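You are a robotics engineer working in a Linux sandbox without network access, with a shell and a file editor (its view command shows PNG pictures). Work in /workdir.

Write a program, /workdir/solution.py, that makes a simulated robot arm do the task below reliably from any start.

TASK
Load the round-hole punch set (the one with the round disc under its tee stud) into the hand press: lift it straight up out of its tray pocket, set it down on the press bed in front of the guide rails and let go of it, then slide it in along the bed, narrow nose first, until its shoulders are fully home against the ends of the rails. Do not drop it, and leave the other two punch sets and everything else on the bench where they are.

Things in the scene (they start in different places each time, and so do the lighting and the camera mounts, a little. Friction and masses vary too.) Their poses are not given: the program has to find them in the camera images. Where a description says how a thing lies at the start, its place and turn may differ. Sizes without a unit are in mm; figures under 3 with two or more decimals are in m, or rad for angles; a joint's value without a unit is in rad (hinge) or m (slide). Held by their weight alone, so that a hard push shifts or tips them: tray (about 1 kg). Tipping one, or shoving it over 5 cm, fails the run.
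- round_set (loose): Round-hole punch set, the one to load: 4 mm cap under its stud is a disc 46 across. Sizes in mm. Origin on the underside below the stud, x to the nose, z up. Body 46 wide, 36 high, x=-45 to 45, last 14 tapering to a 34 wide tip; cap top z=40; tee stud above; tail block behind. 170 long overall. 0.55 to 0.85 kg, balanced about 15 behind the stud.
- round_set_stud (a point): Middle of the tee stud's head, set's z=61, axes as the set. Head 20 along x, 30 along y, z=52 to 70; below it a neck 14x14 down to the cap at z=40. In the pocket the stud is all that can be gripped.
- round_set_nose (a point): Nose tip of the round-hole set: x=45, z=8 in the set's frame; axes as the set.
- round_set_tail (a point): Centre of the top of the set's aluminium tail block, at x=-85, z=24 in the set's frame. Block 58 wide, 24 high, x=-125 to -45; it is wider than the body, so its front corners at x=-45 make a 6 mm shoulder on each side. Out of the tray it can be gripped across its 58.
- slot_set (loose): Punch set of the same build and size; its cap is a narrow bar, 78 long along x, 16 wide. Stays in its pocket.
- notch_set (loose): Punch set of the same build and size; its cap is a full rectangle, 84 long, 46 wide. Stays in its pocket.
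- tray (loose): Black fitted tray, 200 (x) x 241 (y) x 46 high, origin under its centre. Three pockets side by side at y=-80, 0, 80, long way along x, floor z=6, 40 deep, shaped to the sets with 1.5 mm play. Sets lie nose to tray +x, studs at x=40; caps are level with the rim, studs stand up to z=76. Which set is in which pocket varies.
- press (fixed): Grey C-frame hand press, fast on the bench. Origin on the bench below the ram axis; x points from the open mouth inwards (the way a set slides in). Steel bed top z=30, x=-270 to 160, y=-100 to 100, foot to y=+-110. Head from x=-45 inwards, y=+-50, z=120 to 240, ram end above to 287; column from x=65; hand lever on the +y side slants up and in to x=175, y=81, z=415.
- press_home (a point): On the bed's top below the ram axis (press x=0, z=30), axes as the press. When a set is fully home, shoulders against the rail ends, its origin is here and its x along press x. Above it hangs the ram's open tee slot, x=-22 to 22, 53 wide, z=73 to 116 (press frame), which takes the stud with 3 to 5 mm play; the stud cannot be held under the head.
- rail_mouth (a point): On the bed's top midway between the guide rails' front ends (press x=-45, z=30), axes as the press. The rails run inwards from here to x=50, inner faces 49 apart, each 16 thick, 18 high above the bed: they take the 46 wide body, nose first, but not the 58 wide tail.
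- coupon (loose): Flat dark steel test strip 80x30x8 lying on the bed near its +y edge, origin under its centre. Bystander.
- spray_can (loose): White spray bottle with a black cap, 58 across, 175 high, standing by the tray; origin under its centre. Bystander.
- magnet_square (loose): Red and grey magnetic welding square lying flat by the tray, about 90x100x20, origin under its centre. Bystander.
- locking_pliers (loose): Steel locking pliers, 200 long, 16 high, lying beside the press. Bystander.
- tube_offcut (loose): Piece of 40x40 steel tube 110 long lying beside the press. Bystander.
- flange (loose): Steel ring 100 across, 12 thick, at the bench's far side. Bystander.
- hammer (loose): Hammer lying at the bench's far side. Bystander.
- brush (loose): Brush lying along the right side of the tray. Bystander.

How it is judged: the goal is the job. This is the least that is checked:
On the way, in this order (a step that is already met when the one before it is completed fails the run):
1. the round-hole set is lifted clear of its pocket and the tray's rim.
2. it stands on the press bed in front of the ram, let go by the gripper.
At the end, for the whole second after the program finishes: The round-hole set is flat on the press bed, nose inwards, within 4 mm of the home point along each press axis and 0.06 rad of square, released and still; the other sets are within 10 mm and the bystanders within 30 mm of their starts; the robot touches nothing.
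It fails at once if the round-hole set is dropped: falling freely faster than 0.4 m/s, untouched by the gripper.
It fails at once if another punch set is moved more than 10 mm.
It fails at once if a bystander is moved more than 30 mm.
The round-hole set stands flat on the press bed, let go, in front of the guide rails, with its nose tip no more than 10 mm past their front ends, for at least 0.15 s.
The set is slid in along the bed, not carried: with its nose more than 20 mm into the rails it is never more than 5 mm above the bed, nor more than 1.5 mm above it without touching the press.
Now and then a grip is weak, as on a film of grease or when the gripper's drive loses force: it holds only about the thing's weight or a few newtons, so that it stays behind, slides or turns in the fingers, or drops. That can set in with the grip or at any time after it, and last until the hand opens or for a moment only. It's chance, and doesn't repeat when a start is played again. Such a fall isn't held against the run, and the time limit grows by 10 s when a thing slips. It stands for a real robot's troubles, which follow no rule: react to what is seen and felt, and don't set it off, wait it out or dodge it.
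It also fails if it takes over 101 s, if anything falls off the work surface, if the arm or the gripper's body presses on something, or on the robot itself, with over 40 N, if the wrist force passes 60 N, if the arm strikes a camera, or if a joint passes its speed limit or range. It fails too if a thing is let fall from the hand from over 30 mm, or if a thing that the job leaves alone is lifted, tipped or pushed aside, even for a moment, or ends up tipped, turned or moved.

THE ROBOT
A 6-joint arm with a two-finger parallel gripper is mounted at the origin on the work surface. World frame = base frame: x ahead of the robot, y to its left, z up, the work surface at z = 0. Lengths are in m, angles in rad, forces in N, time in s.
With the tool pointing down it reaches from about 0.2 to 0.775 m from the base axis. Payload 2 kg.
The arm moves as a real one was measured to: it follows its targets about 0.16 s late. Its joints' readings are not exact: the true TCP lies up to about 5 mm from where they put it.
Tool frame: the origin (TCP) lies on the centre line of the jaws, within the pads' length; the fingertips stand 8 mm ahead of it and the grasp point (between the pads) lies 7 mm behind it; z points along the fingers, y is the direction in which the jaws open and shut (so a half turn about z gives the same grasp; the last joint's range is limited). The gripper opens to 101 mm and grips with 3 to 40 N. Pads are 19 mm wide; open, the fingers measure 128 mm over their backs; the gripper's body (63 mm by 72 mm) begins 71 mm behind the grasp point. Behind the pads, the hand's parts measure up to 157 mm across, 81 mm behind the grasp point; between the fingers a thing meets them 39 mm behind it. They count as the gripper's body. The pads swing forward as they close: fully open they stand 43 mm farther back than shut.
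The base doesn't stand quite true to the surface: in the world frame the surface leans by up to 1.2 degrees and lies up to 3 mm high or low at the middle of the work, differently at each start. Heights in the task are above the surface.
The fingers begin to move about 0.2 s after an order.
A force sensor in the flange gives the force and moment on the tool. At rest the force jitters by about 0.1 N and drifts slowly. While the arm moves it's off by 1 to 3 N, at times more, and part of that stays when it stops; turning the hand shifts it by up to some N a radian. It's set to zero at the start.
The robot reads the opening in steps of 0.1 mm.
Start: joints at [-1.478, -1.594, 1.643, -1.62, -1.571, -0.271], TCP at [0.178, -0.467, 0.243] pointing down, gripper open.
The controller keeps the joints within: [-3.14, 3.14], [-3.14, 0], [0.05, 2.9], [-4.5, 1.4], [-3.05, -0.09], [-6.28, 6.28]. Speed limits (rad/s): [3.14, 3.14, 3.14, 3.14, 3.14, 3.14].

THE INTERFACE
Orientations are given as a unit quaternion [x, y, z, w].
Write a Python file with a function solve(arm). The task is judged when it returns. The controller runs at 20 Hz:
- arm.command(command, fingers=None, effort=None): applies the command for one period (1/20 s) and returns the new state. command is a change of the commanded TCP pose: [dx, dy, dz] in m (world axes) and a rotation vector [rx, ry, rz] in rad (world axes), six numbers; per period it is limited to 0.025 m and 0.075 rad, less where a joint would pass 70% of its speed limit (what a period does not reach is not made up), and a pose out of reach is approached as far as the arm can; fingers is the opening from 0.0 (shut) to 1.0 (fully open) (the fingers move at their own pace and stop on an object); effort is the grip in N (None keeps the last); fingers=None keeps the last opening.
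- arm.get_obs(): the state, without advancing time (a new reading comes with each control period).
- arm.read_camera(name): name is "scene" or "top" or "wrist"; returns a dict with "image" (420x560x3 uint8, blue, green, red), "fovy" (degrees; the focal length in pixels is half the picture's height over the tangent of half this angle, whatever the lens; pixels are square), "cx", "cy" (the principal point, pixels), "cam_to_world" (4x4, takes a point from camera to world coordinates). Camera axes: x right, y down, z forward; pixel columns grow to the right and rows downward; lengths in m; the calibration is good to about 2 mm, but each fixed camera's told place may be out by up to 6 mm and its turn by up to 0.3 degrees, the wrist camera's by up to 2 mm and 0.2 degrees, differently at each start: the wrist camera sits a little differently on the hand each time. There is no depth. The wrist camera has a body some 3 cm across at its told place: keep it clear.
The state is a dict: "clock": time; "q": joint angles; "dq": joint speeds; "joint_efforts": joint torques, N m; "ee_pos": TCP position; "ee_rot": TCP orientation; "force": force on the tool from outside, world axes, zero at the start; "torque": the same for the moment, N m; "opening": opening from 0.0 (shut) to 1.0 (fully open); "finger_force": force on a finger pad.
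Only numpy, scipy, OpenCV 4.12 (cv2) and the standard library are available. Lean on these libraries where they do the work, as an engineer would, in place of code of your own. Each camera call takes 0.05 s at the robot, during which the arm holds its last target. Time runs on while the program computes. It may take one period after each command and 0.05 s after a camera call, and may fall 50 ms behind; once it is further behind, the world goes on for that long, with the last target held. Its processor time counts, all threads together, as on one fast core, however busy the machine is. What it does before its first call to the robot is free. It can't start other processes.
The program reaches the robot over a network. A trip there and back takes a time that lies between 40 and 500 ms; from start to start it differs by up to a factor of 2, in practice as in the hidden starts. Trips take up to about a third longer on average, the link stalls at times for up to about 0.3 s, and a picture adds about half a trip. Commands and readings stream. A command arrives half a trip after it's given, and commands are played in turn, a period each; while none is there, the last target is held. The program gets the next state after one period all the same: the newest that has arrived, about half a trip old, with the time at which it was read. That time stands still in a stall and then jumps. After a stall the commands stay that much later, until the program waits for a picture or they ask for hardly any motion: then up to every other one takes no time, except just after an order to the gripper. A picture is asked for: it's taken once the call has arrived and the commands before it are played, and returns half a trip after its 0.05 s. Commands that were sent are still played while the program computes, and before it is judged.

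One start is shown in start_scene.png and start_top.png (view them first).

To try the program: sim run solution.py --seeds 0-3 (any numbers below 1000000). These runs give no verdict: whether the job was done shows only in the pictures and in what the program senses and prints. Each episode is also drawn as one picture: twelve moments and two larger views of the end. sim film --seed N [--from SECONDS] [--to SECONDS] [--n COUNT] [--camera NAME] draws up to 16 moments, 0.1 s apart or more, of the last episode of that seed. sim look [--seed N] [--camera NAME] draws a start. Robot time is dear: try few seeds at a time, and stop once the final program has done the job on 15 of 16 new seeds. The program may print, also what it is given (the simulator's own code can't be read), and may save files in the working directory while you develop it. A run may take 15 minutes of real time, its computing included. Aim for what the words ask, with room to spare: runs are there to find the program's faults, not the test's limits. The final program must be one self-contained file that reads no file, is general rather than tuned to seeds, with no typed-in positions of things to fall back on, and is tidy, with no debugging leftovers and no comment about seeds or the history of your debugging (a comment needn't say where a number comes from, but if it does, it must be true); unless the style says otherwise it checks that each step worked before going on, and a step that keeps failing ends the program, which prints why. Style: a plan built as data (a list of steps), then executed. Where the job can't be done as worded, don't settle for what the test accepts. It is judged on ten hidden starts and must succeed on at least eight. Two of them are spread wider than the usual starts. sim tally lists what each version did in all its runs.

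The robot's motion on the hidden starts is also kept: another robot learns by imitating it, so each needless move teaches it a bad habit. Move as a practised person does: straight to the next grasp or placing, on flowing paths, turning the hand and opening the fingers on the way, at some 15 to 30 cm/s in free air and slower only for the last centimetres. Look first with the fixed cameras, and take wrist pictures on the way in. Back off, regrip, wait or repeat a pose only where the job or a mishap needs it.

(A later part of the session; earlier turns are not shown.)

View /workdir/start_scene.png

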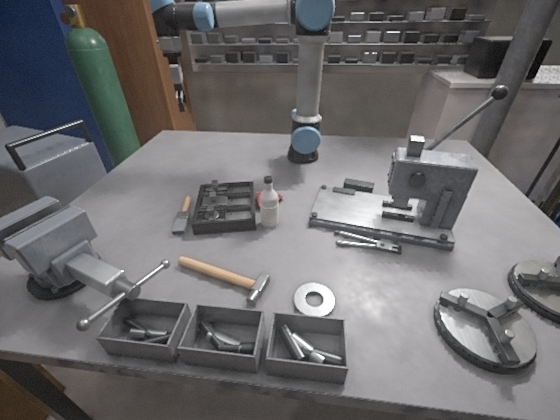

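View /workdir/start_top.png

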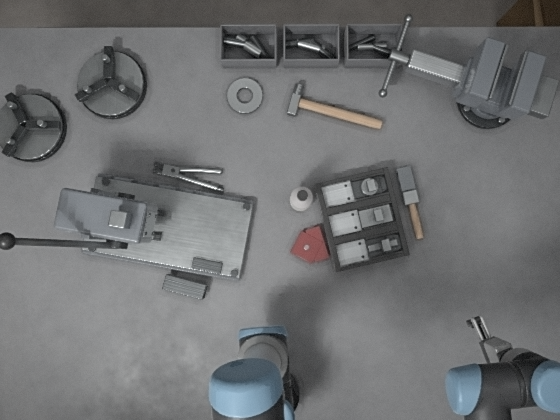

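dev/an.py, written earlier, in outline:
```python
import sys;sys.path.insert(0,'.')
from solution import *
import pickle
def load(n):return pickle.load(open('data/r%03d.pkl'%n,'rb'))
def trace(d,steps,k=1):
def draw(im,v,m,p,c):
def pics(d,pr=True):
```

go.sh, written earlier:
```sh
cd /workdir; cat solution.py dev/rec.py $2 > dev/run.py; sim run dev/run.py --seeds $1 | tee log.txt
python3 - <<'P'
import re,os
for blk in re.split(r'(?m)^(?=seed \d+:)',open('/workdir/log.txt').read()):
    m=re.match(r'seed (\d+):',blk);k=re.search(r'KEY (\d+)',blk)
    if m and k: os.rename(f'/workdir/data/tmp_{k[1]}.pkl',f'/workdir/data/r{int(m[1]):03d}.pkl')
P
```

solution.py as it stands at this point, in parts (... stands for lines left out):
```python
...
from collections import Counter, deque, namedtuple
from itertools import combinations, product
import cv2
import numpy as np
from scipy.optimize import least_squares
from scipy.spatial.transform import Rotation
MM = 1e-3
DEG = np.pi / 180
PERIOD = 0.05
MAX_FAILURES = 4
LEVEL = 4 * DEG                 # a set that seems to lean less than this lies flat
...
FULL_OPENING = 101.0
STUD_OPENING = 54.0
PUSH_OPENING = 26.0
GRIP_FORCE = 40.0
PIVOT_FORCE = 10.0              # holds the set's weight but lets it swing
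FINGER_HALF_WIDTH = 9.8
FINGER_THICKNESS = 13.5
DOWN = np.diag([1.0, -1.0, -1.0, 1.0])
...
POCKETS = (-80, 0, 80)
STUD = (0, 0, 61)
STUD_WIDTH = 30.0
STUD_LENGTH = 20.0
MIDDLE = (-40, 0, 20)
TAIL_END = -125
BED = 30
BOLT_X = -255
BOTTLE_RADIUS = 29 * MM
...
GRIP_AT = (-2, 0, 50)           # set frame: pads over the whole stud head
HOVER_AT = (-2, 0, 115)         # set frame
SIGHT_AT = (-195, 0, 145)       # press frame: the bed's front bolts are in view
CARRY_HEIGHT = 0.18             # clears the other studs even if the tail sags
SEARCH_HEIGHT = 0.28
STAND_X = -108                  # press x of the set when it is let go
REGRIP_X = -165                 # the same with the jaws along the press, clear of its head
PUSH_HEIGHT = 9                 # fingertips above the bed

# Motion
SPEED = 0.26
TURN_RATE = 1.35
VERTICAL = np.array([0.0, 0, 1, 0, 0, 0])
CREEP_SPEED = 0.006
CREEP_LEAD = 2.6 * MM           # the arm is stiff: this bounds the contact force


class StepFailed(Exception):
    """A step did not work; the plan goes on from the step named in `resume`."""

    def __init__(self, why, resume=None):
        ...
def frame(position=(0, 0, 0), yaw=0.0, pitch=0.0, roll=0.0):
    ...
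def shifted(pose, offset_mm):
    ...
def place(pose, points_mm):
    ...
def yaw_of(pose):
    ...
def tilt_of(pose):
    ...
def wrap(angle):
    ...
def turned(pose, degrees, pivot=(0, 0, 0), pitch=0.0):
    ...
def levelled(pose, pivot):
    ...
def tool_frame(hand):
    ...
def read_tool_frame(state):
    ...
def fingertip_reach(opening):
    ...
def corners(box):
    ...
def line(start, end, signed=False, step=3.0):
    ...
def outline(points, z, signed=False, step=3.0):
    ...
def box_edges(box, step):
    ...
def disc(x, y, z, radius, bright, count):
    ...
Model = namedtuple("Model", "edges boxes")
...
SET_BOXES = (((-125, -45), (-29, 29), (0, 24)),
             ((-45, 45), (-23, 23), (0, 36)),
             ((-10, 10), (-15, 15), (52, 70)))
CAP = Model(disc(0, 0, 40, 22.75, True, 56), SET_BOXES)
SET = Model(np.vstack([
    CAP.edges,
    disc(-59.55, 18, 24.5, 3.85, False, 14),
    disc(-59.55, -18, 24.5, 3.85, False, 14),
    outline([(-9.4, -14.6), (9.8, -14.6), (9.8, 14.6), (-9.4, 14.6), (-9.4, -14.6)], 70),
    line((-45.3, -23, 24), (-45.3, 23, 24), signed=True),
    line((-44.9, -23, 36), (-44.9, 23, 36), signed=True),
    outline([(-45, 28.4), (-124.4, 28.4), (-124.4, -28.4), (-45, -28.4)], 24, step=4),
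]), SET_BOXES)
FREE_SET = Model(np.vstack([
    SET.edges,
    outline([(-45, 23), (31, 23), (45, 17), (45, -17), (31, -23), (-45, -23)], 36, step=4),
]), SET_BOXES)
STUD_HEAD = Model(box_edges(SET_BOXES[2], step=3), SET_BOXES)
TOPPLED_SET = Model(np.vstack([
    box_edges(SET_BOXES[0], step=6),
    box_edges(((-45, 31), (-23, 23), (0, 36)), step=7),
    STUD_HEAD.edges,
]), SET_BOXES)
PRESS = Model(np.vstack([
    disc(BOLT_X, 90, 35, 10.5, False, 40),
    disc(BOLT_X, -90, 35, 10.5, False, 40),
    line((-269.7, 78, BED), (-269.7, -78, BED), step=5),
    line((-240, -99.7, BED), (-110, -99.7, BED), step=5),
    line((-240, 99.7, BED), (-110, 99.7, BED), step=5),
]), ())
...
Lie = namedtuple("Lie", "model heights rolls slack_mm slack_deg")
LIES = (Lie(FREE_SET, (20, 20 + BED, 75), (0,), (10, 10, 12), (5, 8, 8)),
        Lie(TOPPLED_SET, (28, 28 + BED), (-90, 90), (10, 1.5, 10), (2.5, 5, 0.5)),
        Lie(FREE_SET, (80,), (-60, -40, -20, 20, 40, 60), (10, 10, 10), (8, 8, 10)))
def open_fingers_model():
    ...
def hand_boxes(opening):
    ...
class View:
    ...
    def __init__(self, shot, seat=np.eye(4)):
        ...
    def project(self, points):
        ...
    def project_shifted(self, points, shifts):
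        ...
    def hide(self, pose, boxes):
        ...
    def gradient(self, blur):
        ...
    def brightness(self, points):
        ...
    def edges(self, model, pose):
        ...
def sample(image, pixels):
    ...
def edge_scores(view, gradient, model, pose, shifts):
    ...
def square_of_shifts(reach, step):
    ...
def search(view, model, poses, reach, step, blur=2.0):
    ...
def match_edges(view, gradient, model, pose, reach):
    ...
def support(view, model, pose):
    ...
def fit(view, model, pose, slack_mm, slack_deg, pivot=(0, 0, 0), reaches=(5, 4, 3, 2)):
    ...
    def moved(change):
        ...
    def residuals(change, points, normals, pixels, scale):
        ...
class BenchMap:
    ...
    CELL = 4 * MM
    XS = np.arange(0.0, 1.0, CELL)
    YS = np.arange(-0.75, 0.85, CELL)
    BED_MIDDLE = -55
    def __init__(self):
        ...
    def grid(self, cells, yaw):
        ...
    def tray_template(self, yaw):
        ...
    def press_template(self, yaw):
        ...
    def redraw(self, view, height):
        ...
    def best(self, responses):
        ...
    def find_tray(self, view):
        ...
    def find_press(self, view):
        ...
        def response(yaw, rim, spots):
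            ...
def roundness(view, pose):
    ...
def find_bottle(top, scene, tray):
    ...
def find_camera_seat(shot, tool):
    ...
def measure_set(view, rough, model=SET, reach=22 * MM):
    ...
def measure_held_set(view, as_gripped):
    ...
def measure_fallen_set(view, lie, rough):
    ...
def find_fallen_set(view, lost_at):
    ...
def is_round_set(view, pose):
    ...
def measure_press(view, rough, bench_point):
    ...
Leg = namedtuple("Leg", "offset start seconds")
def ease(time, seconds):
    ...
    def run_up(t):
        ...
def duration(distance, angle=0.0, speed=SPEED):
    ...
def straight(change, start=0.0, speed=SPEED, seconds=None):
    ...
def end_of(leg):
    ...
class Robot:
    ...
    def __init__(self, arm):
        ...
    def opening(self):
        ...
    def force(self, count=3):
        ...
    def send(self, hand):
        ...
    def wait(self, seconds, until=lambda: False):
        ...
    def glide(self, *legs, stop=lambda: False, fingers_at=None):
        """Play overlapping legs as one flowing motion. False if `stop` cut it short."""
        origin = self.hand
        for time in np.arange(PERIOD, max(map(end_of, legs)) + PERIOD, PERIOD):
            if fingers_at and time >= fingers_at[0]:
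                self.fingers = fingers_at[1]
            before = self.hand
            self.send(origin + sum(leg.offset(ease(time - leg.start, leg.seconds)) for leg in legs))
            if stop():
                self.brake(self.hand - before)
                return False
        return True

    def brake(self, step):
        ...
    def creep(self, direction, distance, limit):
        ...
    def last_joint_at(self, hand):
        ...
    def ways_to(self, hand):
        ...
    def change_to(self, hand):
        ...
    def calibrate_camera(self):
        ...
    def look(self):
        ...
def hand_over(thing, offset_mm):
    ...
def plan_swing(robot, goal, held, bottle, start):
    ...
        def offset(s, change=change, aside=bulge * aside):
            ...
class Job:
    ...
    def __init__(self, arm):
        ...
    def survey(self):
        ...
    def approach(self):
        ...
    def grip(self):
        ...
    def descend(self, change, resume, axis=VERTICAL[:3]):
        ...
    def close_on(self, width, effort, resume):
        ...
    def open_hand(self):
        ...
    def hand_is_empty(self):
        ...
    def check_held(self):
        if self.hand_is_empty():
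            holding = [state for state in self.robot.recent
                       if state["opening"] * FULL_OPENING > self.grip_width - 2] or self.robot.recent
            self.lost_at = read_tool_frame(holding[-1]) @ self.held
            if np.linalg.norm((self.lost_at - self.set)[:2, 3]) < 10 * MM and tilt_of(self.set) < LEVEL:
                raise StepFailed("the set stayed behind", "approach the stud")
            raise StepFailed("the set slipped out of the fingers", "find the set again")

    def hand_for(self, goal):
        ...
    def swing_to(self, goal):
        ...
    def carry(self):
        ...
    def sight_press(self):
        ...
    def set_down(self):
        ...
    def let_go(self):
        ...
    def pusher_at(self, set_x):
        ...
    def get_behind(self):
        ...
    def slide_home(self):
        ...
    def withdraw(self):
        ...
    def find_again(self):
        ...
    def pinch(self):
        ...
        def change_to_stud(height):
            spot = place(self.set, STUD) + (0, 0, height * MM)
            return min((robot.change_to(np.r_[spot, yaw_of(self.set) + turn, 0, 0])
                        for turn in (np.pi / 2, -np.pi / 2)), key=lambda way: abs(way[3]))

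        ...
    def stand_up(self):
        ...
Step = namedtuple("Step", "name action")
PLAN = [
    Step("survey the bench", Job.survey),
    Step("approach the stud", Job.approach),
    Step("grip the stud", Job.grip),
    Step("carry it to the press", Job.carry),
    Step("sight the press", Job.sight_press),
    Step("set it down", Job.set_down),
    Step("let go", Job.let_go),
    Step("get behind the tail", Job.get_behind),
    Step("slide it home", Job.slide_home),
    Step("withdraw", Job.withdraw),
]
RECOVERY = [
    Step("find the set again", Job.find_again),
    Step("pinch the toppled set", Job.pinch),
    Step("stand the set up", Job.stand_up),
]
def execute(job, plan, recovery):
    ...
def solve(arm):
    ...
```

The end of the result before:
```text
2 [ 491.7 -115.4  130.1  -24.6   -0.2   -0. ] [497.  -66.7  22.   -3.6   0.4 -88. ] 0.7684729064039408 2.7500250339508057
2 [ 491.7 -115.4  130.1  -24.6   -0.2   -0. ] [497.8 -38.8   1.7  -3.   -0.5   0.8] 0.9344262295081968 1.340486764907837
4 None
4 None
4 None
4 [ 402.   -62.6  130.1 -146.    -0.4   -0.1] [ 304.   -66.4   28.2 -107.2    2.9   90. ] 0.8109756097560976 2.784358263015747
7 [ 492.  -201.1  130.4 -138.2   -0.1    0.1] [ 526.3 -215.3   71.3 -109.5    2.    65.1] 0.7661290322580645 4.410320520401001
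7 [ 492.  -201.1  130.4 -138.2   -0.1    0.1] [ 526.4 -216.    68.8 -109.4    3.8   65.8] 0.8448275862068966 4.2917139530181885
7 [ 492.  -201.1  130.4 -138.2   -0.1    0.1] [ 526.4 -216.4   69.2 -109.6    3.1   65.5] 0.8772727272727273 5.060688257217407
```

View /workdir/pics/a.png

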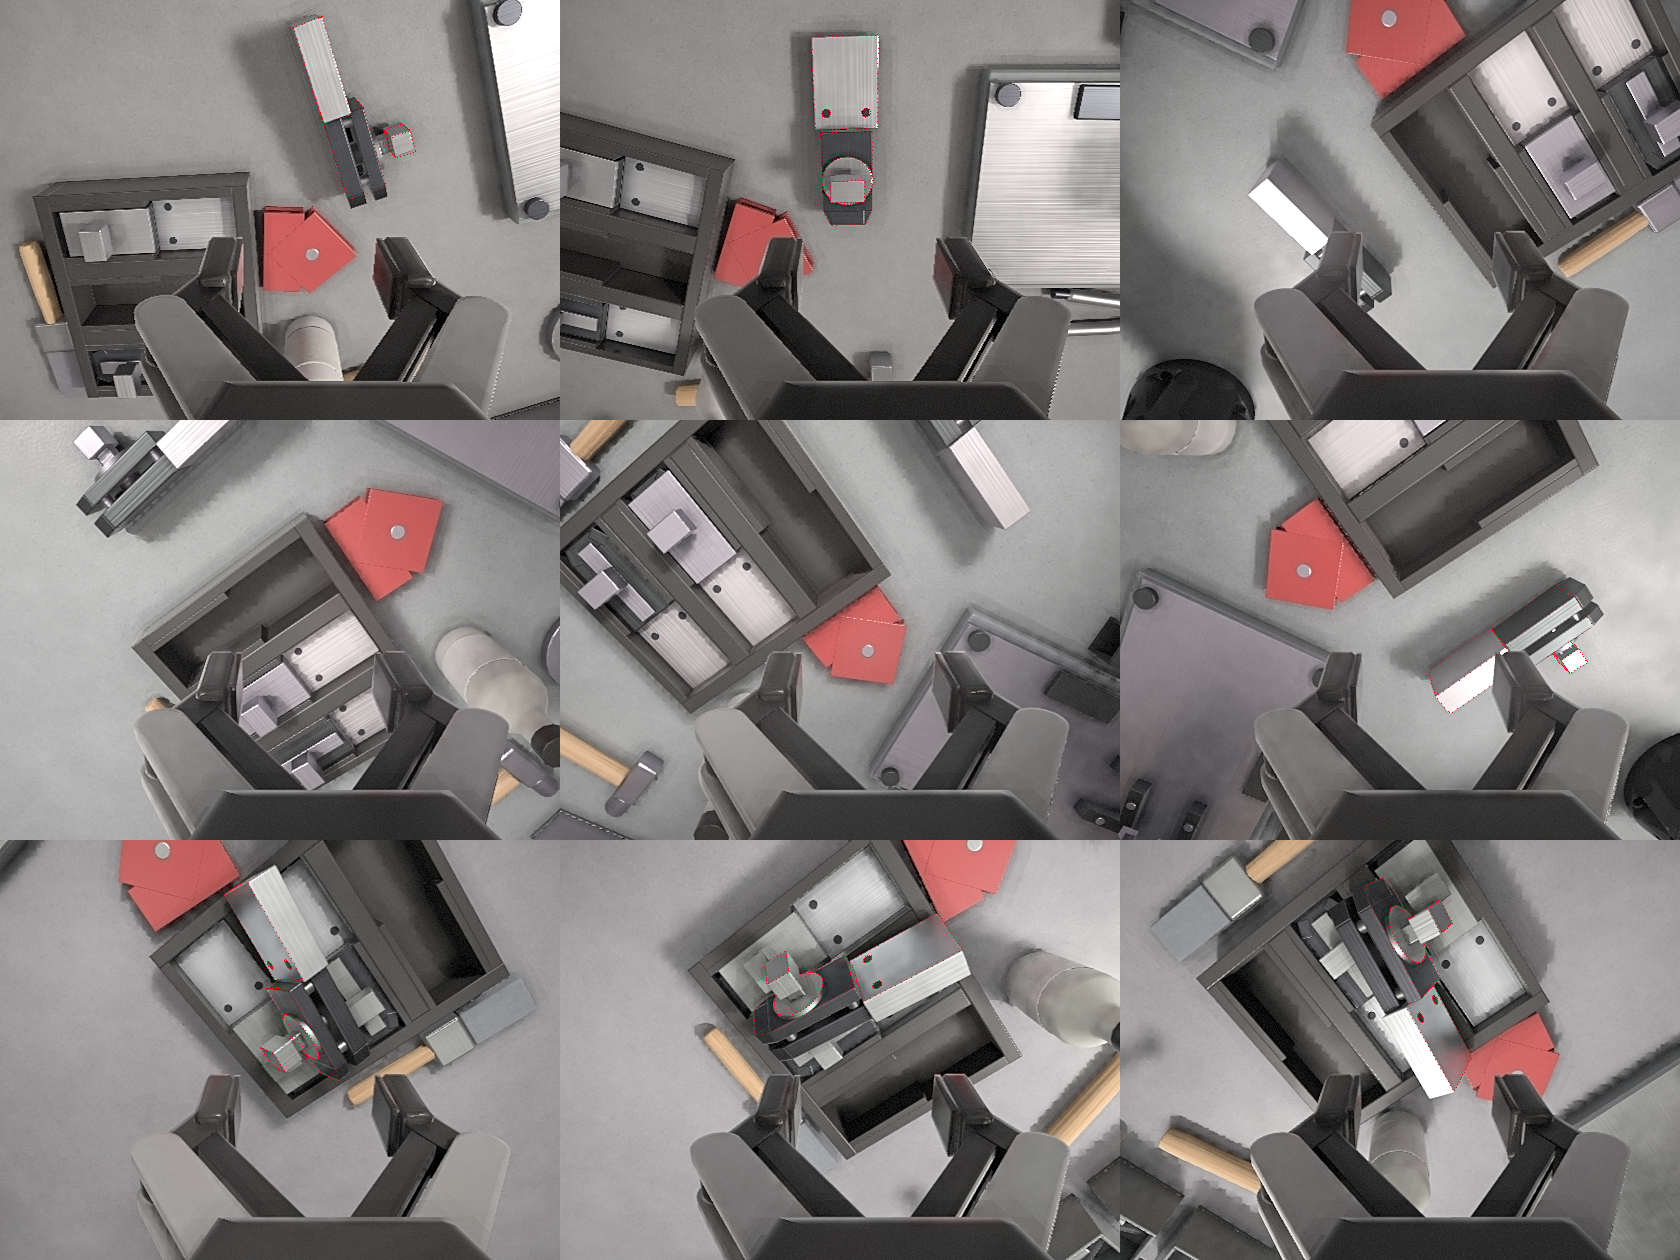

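```bash
cd /workdir; bash dev/go.sh 2,4,7 dev/drop.py;  python3 dev/an.py 2 4 7| grep -v F0
```

View /workdir/pics/a.png

```text
seed 2: ran (49.08 s, 4.32 s of it while the program computed)
  peaks (forces smoothed over 0.04 s; joint_speed as a share of its limit): {'wrist_N': 19.64, 'joint_speed': 0.51}
  printed:
    carry it to the press: the set slipped out of the fingers
    The round-hole set is home.
    KEY 983318 survey@0.0 approach@4.3 grip@6.0 carry@9.0 find@10.6 pinch@17.6 stand@26.0 find@28.7 approach@31.8 grip@33.6 carry@35.7 sight@36.2 set@38.9 let@39.9 get@41.5 slide@45.6 withdraw@46.8
seed 4: ran (57.73 s, 6.49 s of it while the program computed)
  peaks (forces smoothed over 0.04 s; joint_speed as a share of its limit): {'wrist_N': 27.47, 'joint_speed': 0.6}
  printed:
    carry it to the press: the set slipped out of the fingers
    pinch the toppled set: from close by the set is not where it seemed
    The round-hole set is home.
    KEY 443450 survey@0.0 approach@4.8 grip@6.4 carry@8.7 find@10.4 pinch@14.9 find@17.8 pinch@25.1 stand@34.3 find@37.1 approach@40.0 grip@41.8 carry@43.9 sight@44.4 set@47.3 let@48.5 get@50.1 slide@54.0 withdraw@55.3
seed 7: ran (55.36 s, 10.7 s of it while the program computed)
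  peaks (forces smoothed over 0.04 s; joint_speed as a share of its limit): {'wrist_N': 22.2, 'joint_speed': 0.56}
  printed:
    carry it to the press: the set slipped out of the fingers
    find the set again: the set is not to be seen near where it was lost
    The round-hole set is home.
    KEY 361447 survey@0.0 approach@4.4 grip@6.1 carry@8.5 find@10.0 find@16.8 pinch@24.6 stand@32.6 find@35.3 approach@38.3 grip@40.1 carry@42.1 sight@42.6 set@45.6 let@46.6 get@48.2 slide@52.0 withdraw@53.2
seed 2 drawn, picture: /workdir/pics/film_47_2.png
seed 4 drawn, picture: /workdir/pics/film_47_4.png
seed 7 drawn, picture: /workdir/pics/film_47_7.png
3 run
seed 2
  approach [-3.2 -1.5 -0.7  1.7 -0.2 -0. ] sup 0.89 1.00
  find the [-225.1 -132.3   21.3  107.4    3.8  -90.1] sup 0.55 0.38
  pinch th [ 0.9  1.4 -0.5  0.  -0.2  0.1] sup 0.79 0.60
  find the [ 30.7 -12.8 252.9 -60.6 -88.3 146.3] sup 0.92 1.00
  approach [-0.7 -1.  -2.3  0.1  1.5  0. ] sup 0.98 0.93
  sight: held [ 15.6  -0.6 -47.8  -0.1 -13.9  -0.5] sup 0.95 0.72 rough err [-2.9 -6.1 -7.9  0.   0.7 -0.1]
  let go [-107.6   -0.1   29.     0.1   -0.4   -0.3] sup 0.90 0.75
   stop, set x by vision 0.7
seed 4
  approach [ 0.5  6.8  7.8  1.4 -0.4 -0.2] sup 0.96 1.00
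  find the [ -28.  -106.4   13.8  -10.2    3.9   89.6] sup 0.68 0.47
  pinch th [ 0.  0.  0.  0.  0. -0.] sup 0.38 0.30
  find the [-0.7  0.1 -0.8  1.  -0.8  0.7] sup 0.53 0.38
  pinch th [-3.3  2.6 -0.9 -2.1  0.7 -0.2] sup 0.68 0.61
  find the [-333.8  -21.5   -2.2 -175.7  -35.2   90.5] sup 0.93 0.88
  approach [ 0.1 -1.2  0.5  0.   0.1 -0.3] sup 0.97 0.91
  sight: held [  2.2  -0.1 -51.4  -0.1  -0.2  -0.1] sup 0.96 0.83 rough err [-4.7  0.2 -2.3 -1.4 -0.5  0.1]
  let go [-107.4   -0.2   31.7    0.1   -0.6    0.2] sup 0.93 0.80
   stop, set x by vision -0.8
seed 7
  approach [-3.2  4.3  2.9  0.7 -0.   0.1] sup 0.96 0.98
  find the [-0.  0.  0. -0.  0. -0.] sup 0.33 0.15
  find the [-13.7 -95.9  60.6  -6.2   3.1  65.6] sup 0.81 0.73
  pinch th [ 0.9 -1.1  0.4 -0.  -0.1 -0.2] sup 0.84 0.64
  find the [-352.5 -110.4  121.  -175.6   -5.8   65.8] sup 0.83 0.95
  approach [-0.3 -1.6 -0.  -0.1  0.7 -0.5] sup 0.98 0.98
  sight: held [  4.1  -0.5 -52.4   0.1  -2.4  -0.3] sup 0.92 0.84 rough err [-5.7 -0.5 -8.8 -0.   0.5  0.4]
  let go [-107.3    0.2   30.7    0.3   -0.7    0.1] sup 0.92 0.78
   stop, set x by vision -0.3
```

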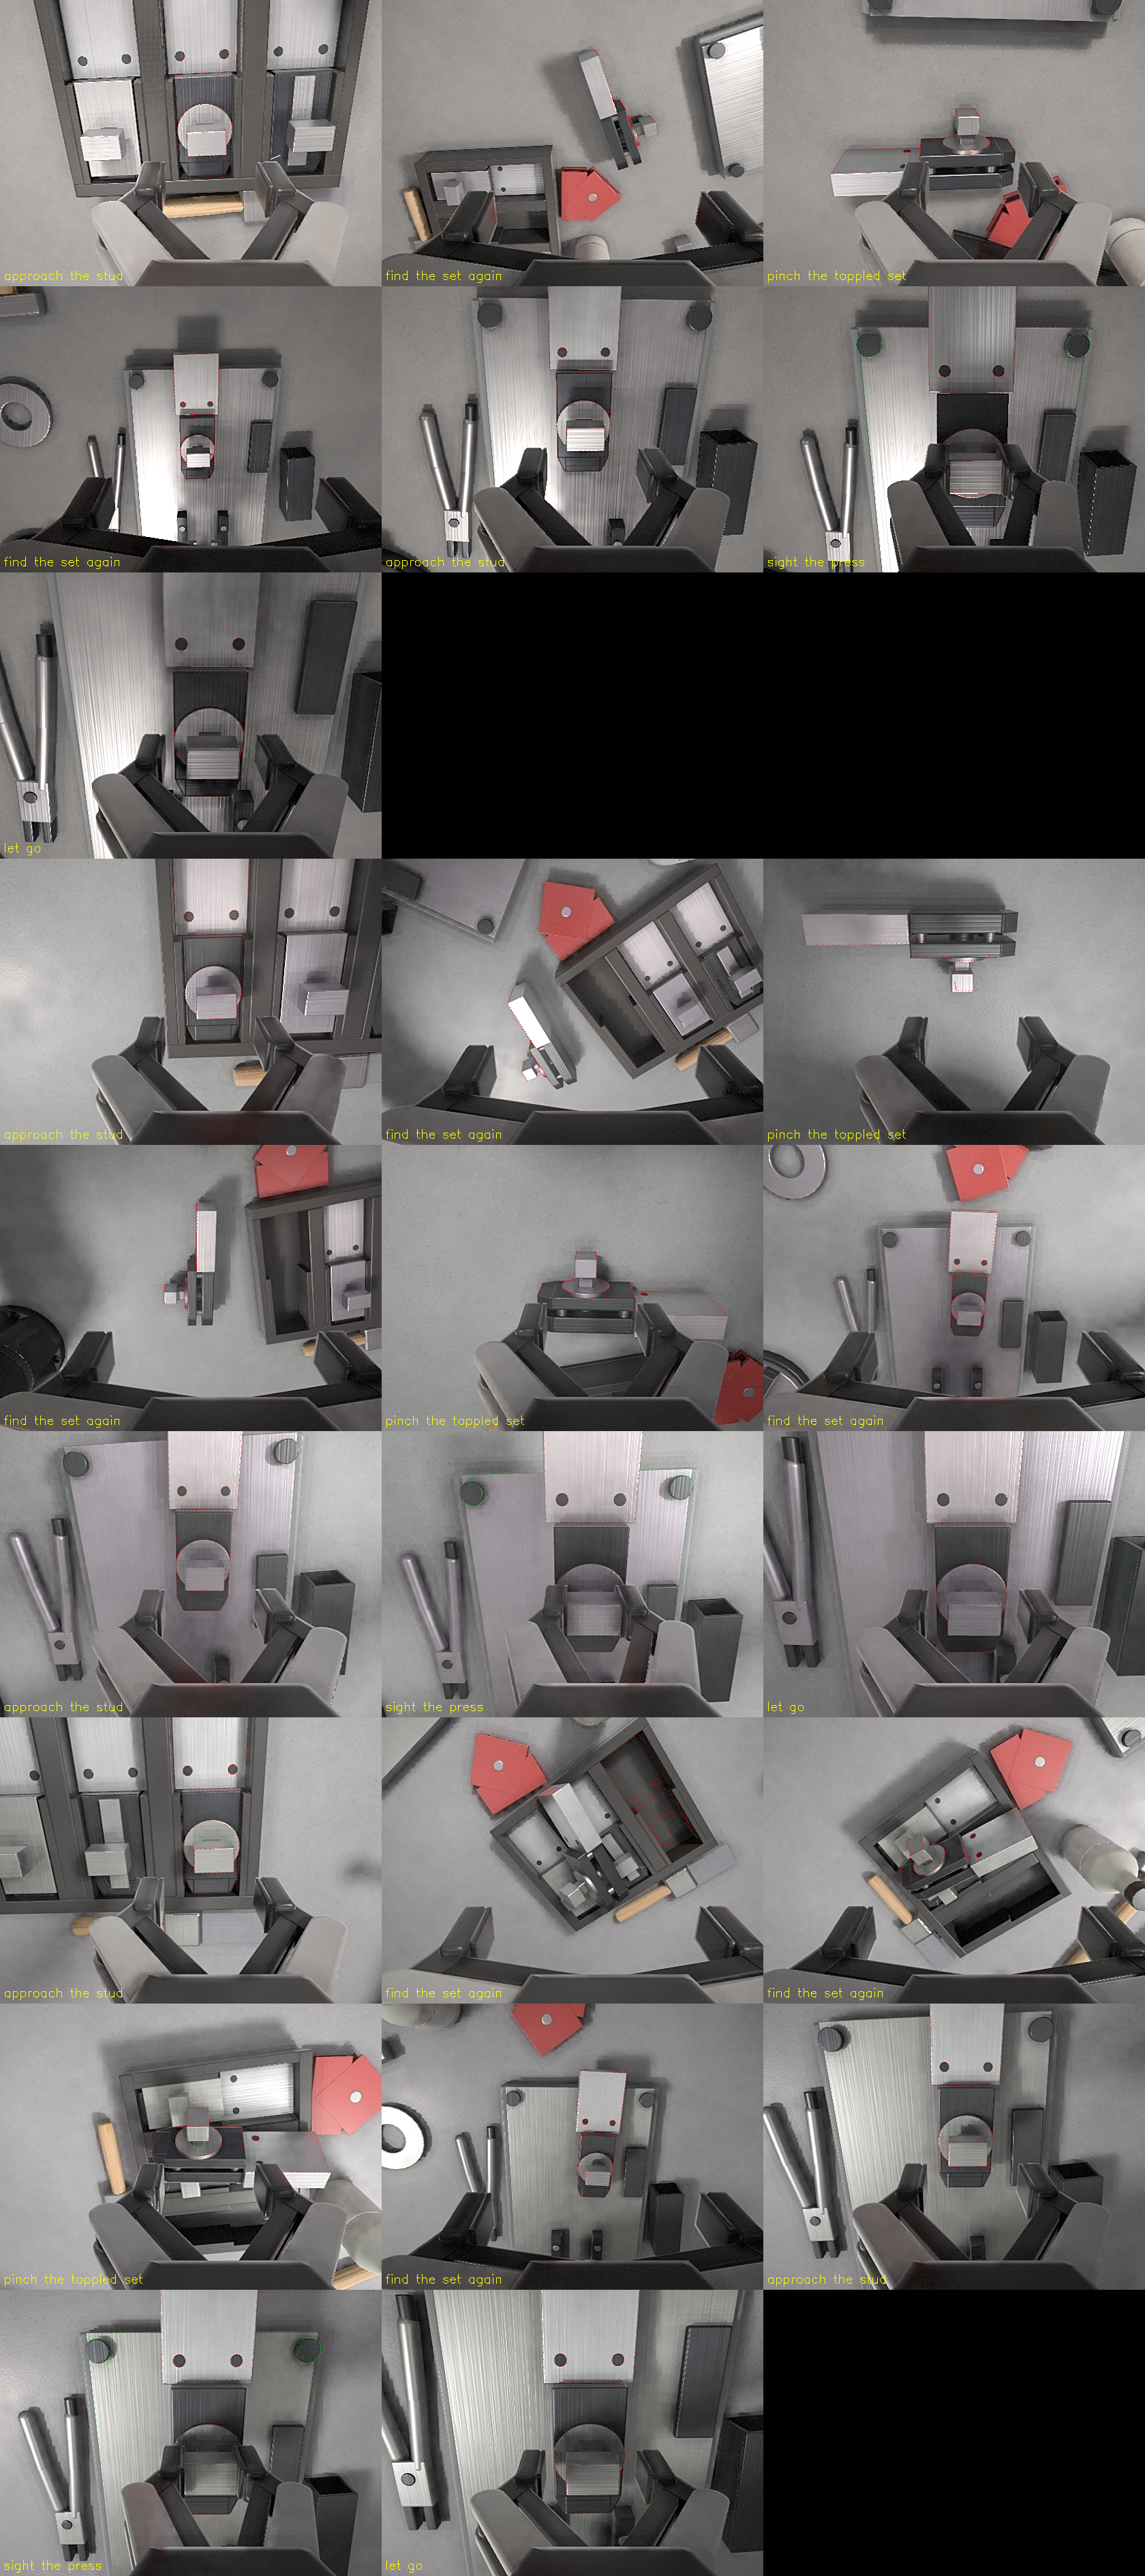

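```bash
cd /workdir; python3 -c "
import sys;sys.path.insert(0,'dev')
from an import *
d=load(2)
L=[l for l in d['log'] if l[0].startswith('set')];print(np.array([[l[2]['ee_pos'][2]*1e3,l[2]['force'][2],l[2]['finger_force']] for l in L[10::2]]).T)
L=[l for l in d['log'] if l[0].startswith('carry') and l[2]['clock']>30];print(np.array([[l[2]['ee_pos'][2]*1e3,l[2]['force'][2],l[2]['finger_force']] for l in L[::2]]).T)
L=[l for l in d['log'] if l[0].startswith('stand')];print(np.array([[l[2]['ee_pos'][2]*1e3,l[2]['force'][2],l[2]['opening']*101] for l in L[::6]]).T)
"
python3 - <<'E'
s=open('solution.py').read()
def rep(a,b):
    global s
    assert s.count(a)==1,(a,s.count(a));s=s.replace(a,b)
rep('''            spot = place(self.set, STUD) + (0, 0, height * MM)
            return min((robot.change_to(np.r_[spot, yaw_of(self.set) + turn, 0, 0])
                        for turn in (np.pi / 2, -np.pi / 2)), key=lambda way: abs(way[3]))
''','''            spot = place(self.set, STUD) + (0, 0, height * MM)
            camera_side = yaw_of(self.set) - np.sign(self.set[2, 1]) * np.pi / 2
            return robot.change_to(np.r_[spot, camera_side, 0, 0])
''')
rep("np.linalg.norm((self.lost_at - self.set)[:2, 3]) < 10 * MM","np.linalg.norm((self.lost_at - self.set)[:3, 3]) < 50 * MM")
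rep('''        origin = self.hand
        for time in np.arange(PERIOD, max(map(end_of, legs)) + PERIOD, PERIOD):
            if fingers_at and time >= fingers_at[0]:
                self.fingers = fingers_at[1]
            before = self.hand
            self.send(origin + sum(leg.offset(ease(time - leg.start, leg.seconds)) for leg in legs))
''','''        def sampled(tick):
            times = np.arange(tick, max(map(end_of, legs)) + tick, tick)[:, None]
            return times, self.hand + sum(leg.offset(ease(times - leg.start, leg.seconds)) for leg in legs)

        _, path = sampled(PERIOD)
        wrist_rate = abs(np.diff(np.arctan2(path[:, 1], path[:, 0]) - path[:, 3])).max() / PERIOD
        for time, hand in zip(*sampled(PERIOD / max(wrist_rate / WRIST_RATE, 1))):
            if fingers_at and time >= fingers_at[0]:
                self.fingers = fingers_at[1]
            before = self.hand
            self.send(hand)
''')
rep("TURN_RATE = 1.35\n","TURN_RATE = 1.35\nWRIST_RATE = 1.8                # the last joint adds the base's swing to the hand's turn\n")
open('solution.py','w').write(s)
E
```

```text
[[144.3 144.  143.2 140.4 135.6 130.1 121.5 113.3 111.3 111.3  94.7  92.8  91.8  91.   90.6  90.2  89.8  89.2  88.7  88.6  88.4]
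 [ -8.3  -7.9  -7.9  -7.7  -7.3  -6.9  -8.3  -7.   -3.9  -3.9  -6.   -5.6  -6.   -6.5  -5.9  -6.1  -5.8  -5.7  -0.6   4.1  10.7]
 [ 37.1  37.1  37.1  37.1  37.1  37.1  37.1  37.1  37.4  37.4  36.8  36.8  36.8  36.8  36.8  36.8  36.8  36.8  37.4  37.9  38.7]]
[[ 82.5  82.6  82.6  82.6  82.6  83.2  88.4  96.4 107.6 117.4 138.7 153.4 163.4 170.2 175.6 178.2 178.7 177.6 175.  171.3 164.3 156.7]
 [  4.    3.8   3.5   3.4  -2.8  -7.5  -8.6  -8.8  -8.7  -9.4  -7.2  -7.5  -8.   -8.1  -8.1  -7.9  -7.3  -7.3  -7.2  -7.   -7.5  -8.2]
 [ 38.4  38.3  38.3  38.3  37.5  37.   37.1  37.1  37.1  37.1  37.1  37.   37.1  37.1  37.1  37.1  37.1  37.1  37.1  37.1  37.1  37.1]]
[[ 18.4  18.4  19.8  30.7  46.5  61.6  71.5  77.3  83.6 118.3 162.4 178.4 179.4 178.1 165.2 151.7 148.7 141.7 123.7 107.1 100.   99.   97.6  95.5  93.7  92.8  92.2  92.4]
 [  0.6   0.9  -3.2  -5.4  -5.5  -8.5  -8.4  -7.9  -8.9  -8.7  -8.5  -7.6  -7.6  -8.1  -6.6  -7.4  -7.4  -6.9  -7.6  -7.3  -7.9  -7.   -6.9  -7.   -6.1   2.5  10.9   0.3]
 [ 21.2  21.2  21.   19.8  19.8  19.8  19.8  18.4  18.4  18.4  18.4  18.4  18.4  18.4  18.4  18.4  19.5  19.5  19.5  19.5  19.5  19.5  19.5  19.5  19.5  19.5  19.6  18.9]]
```

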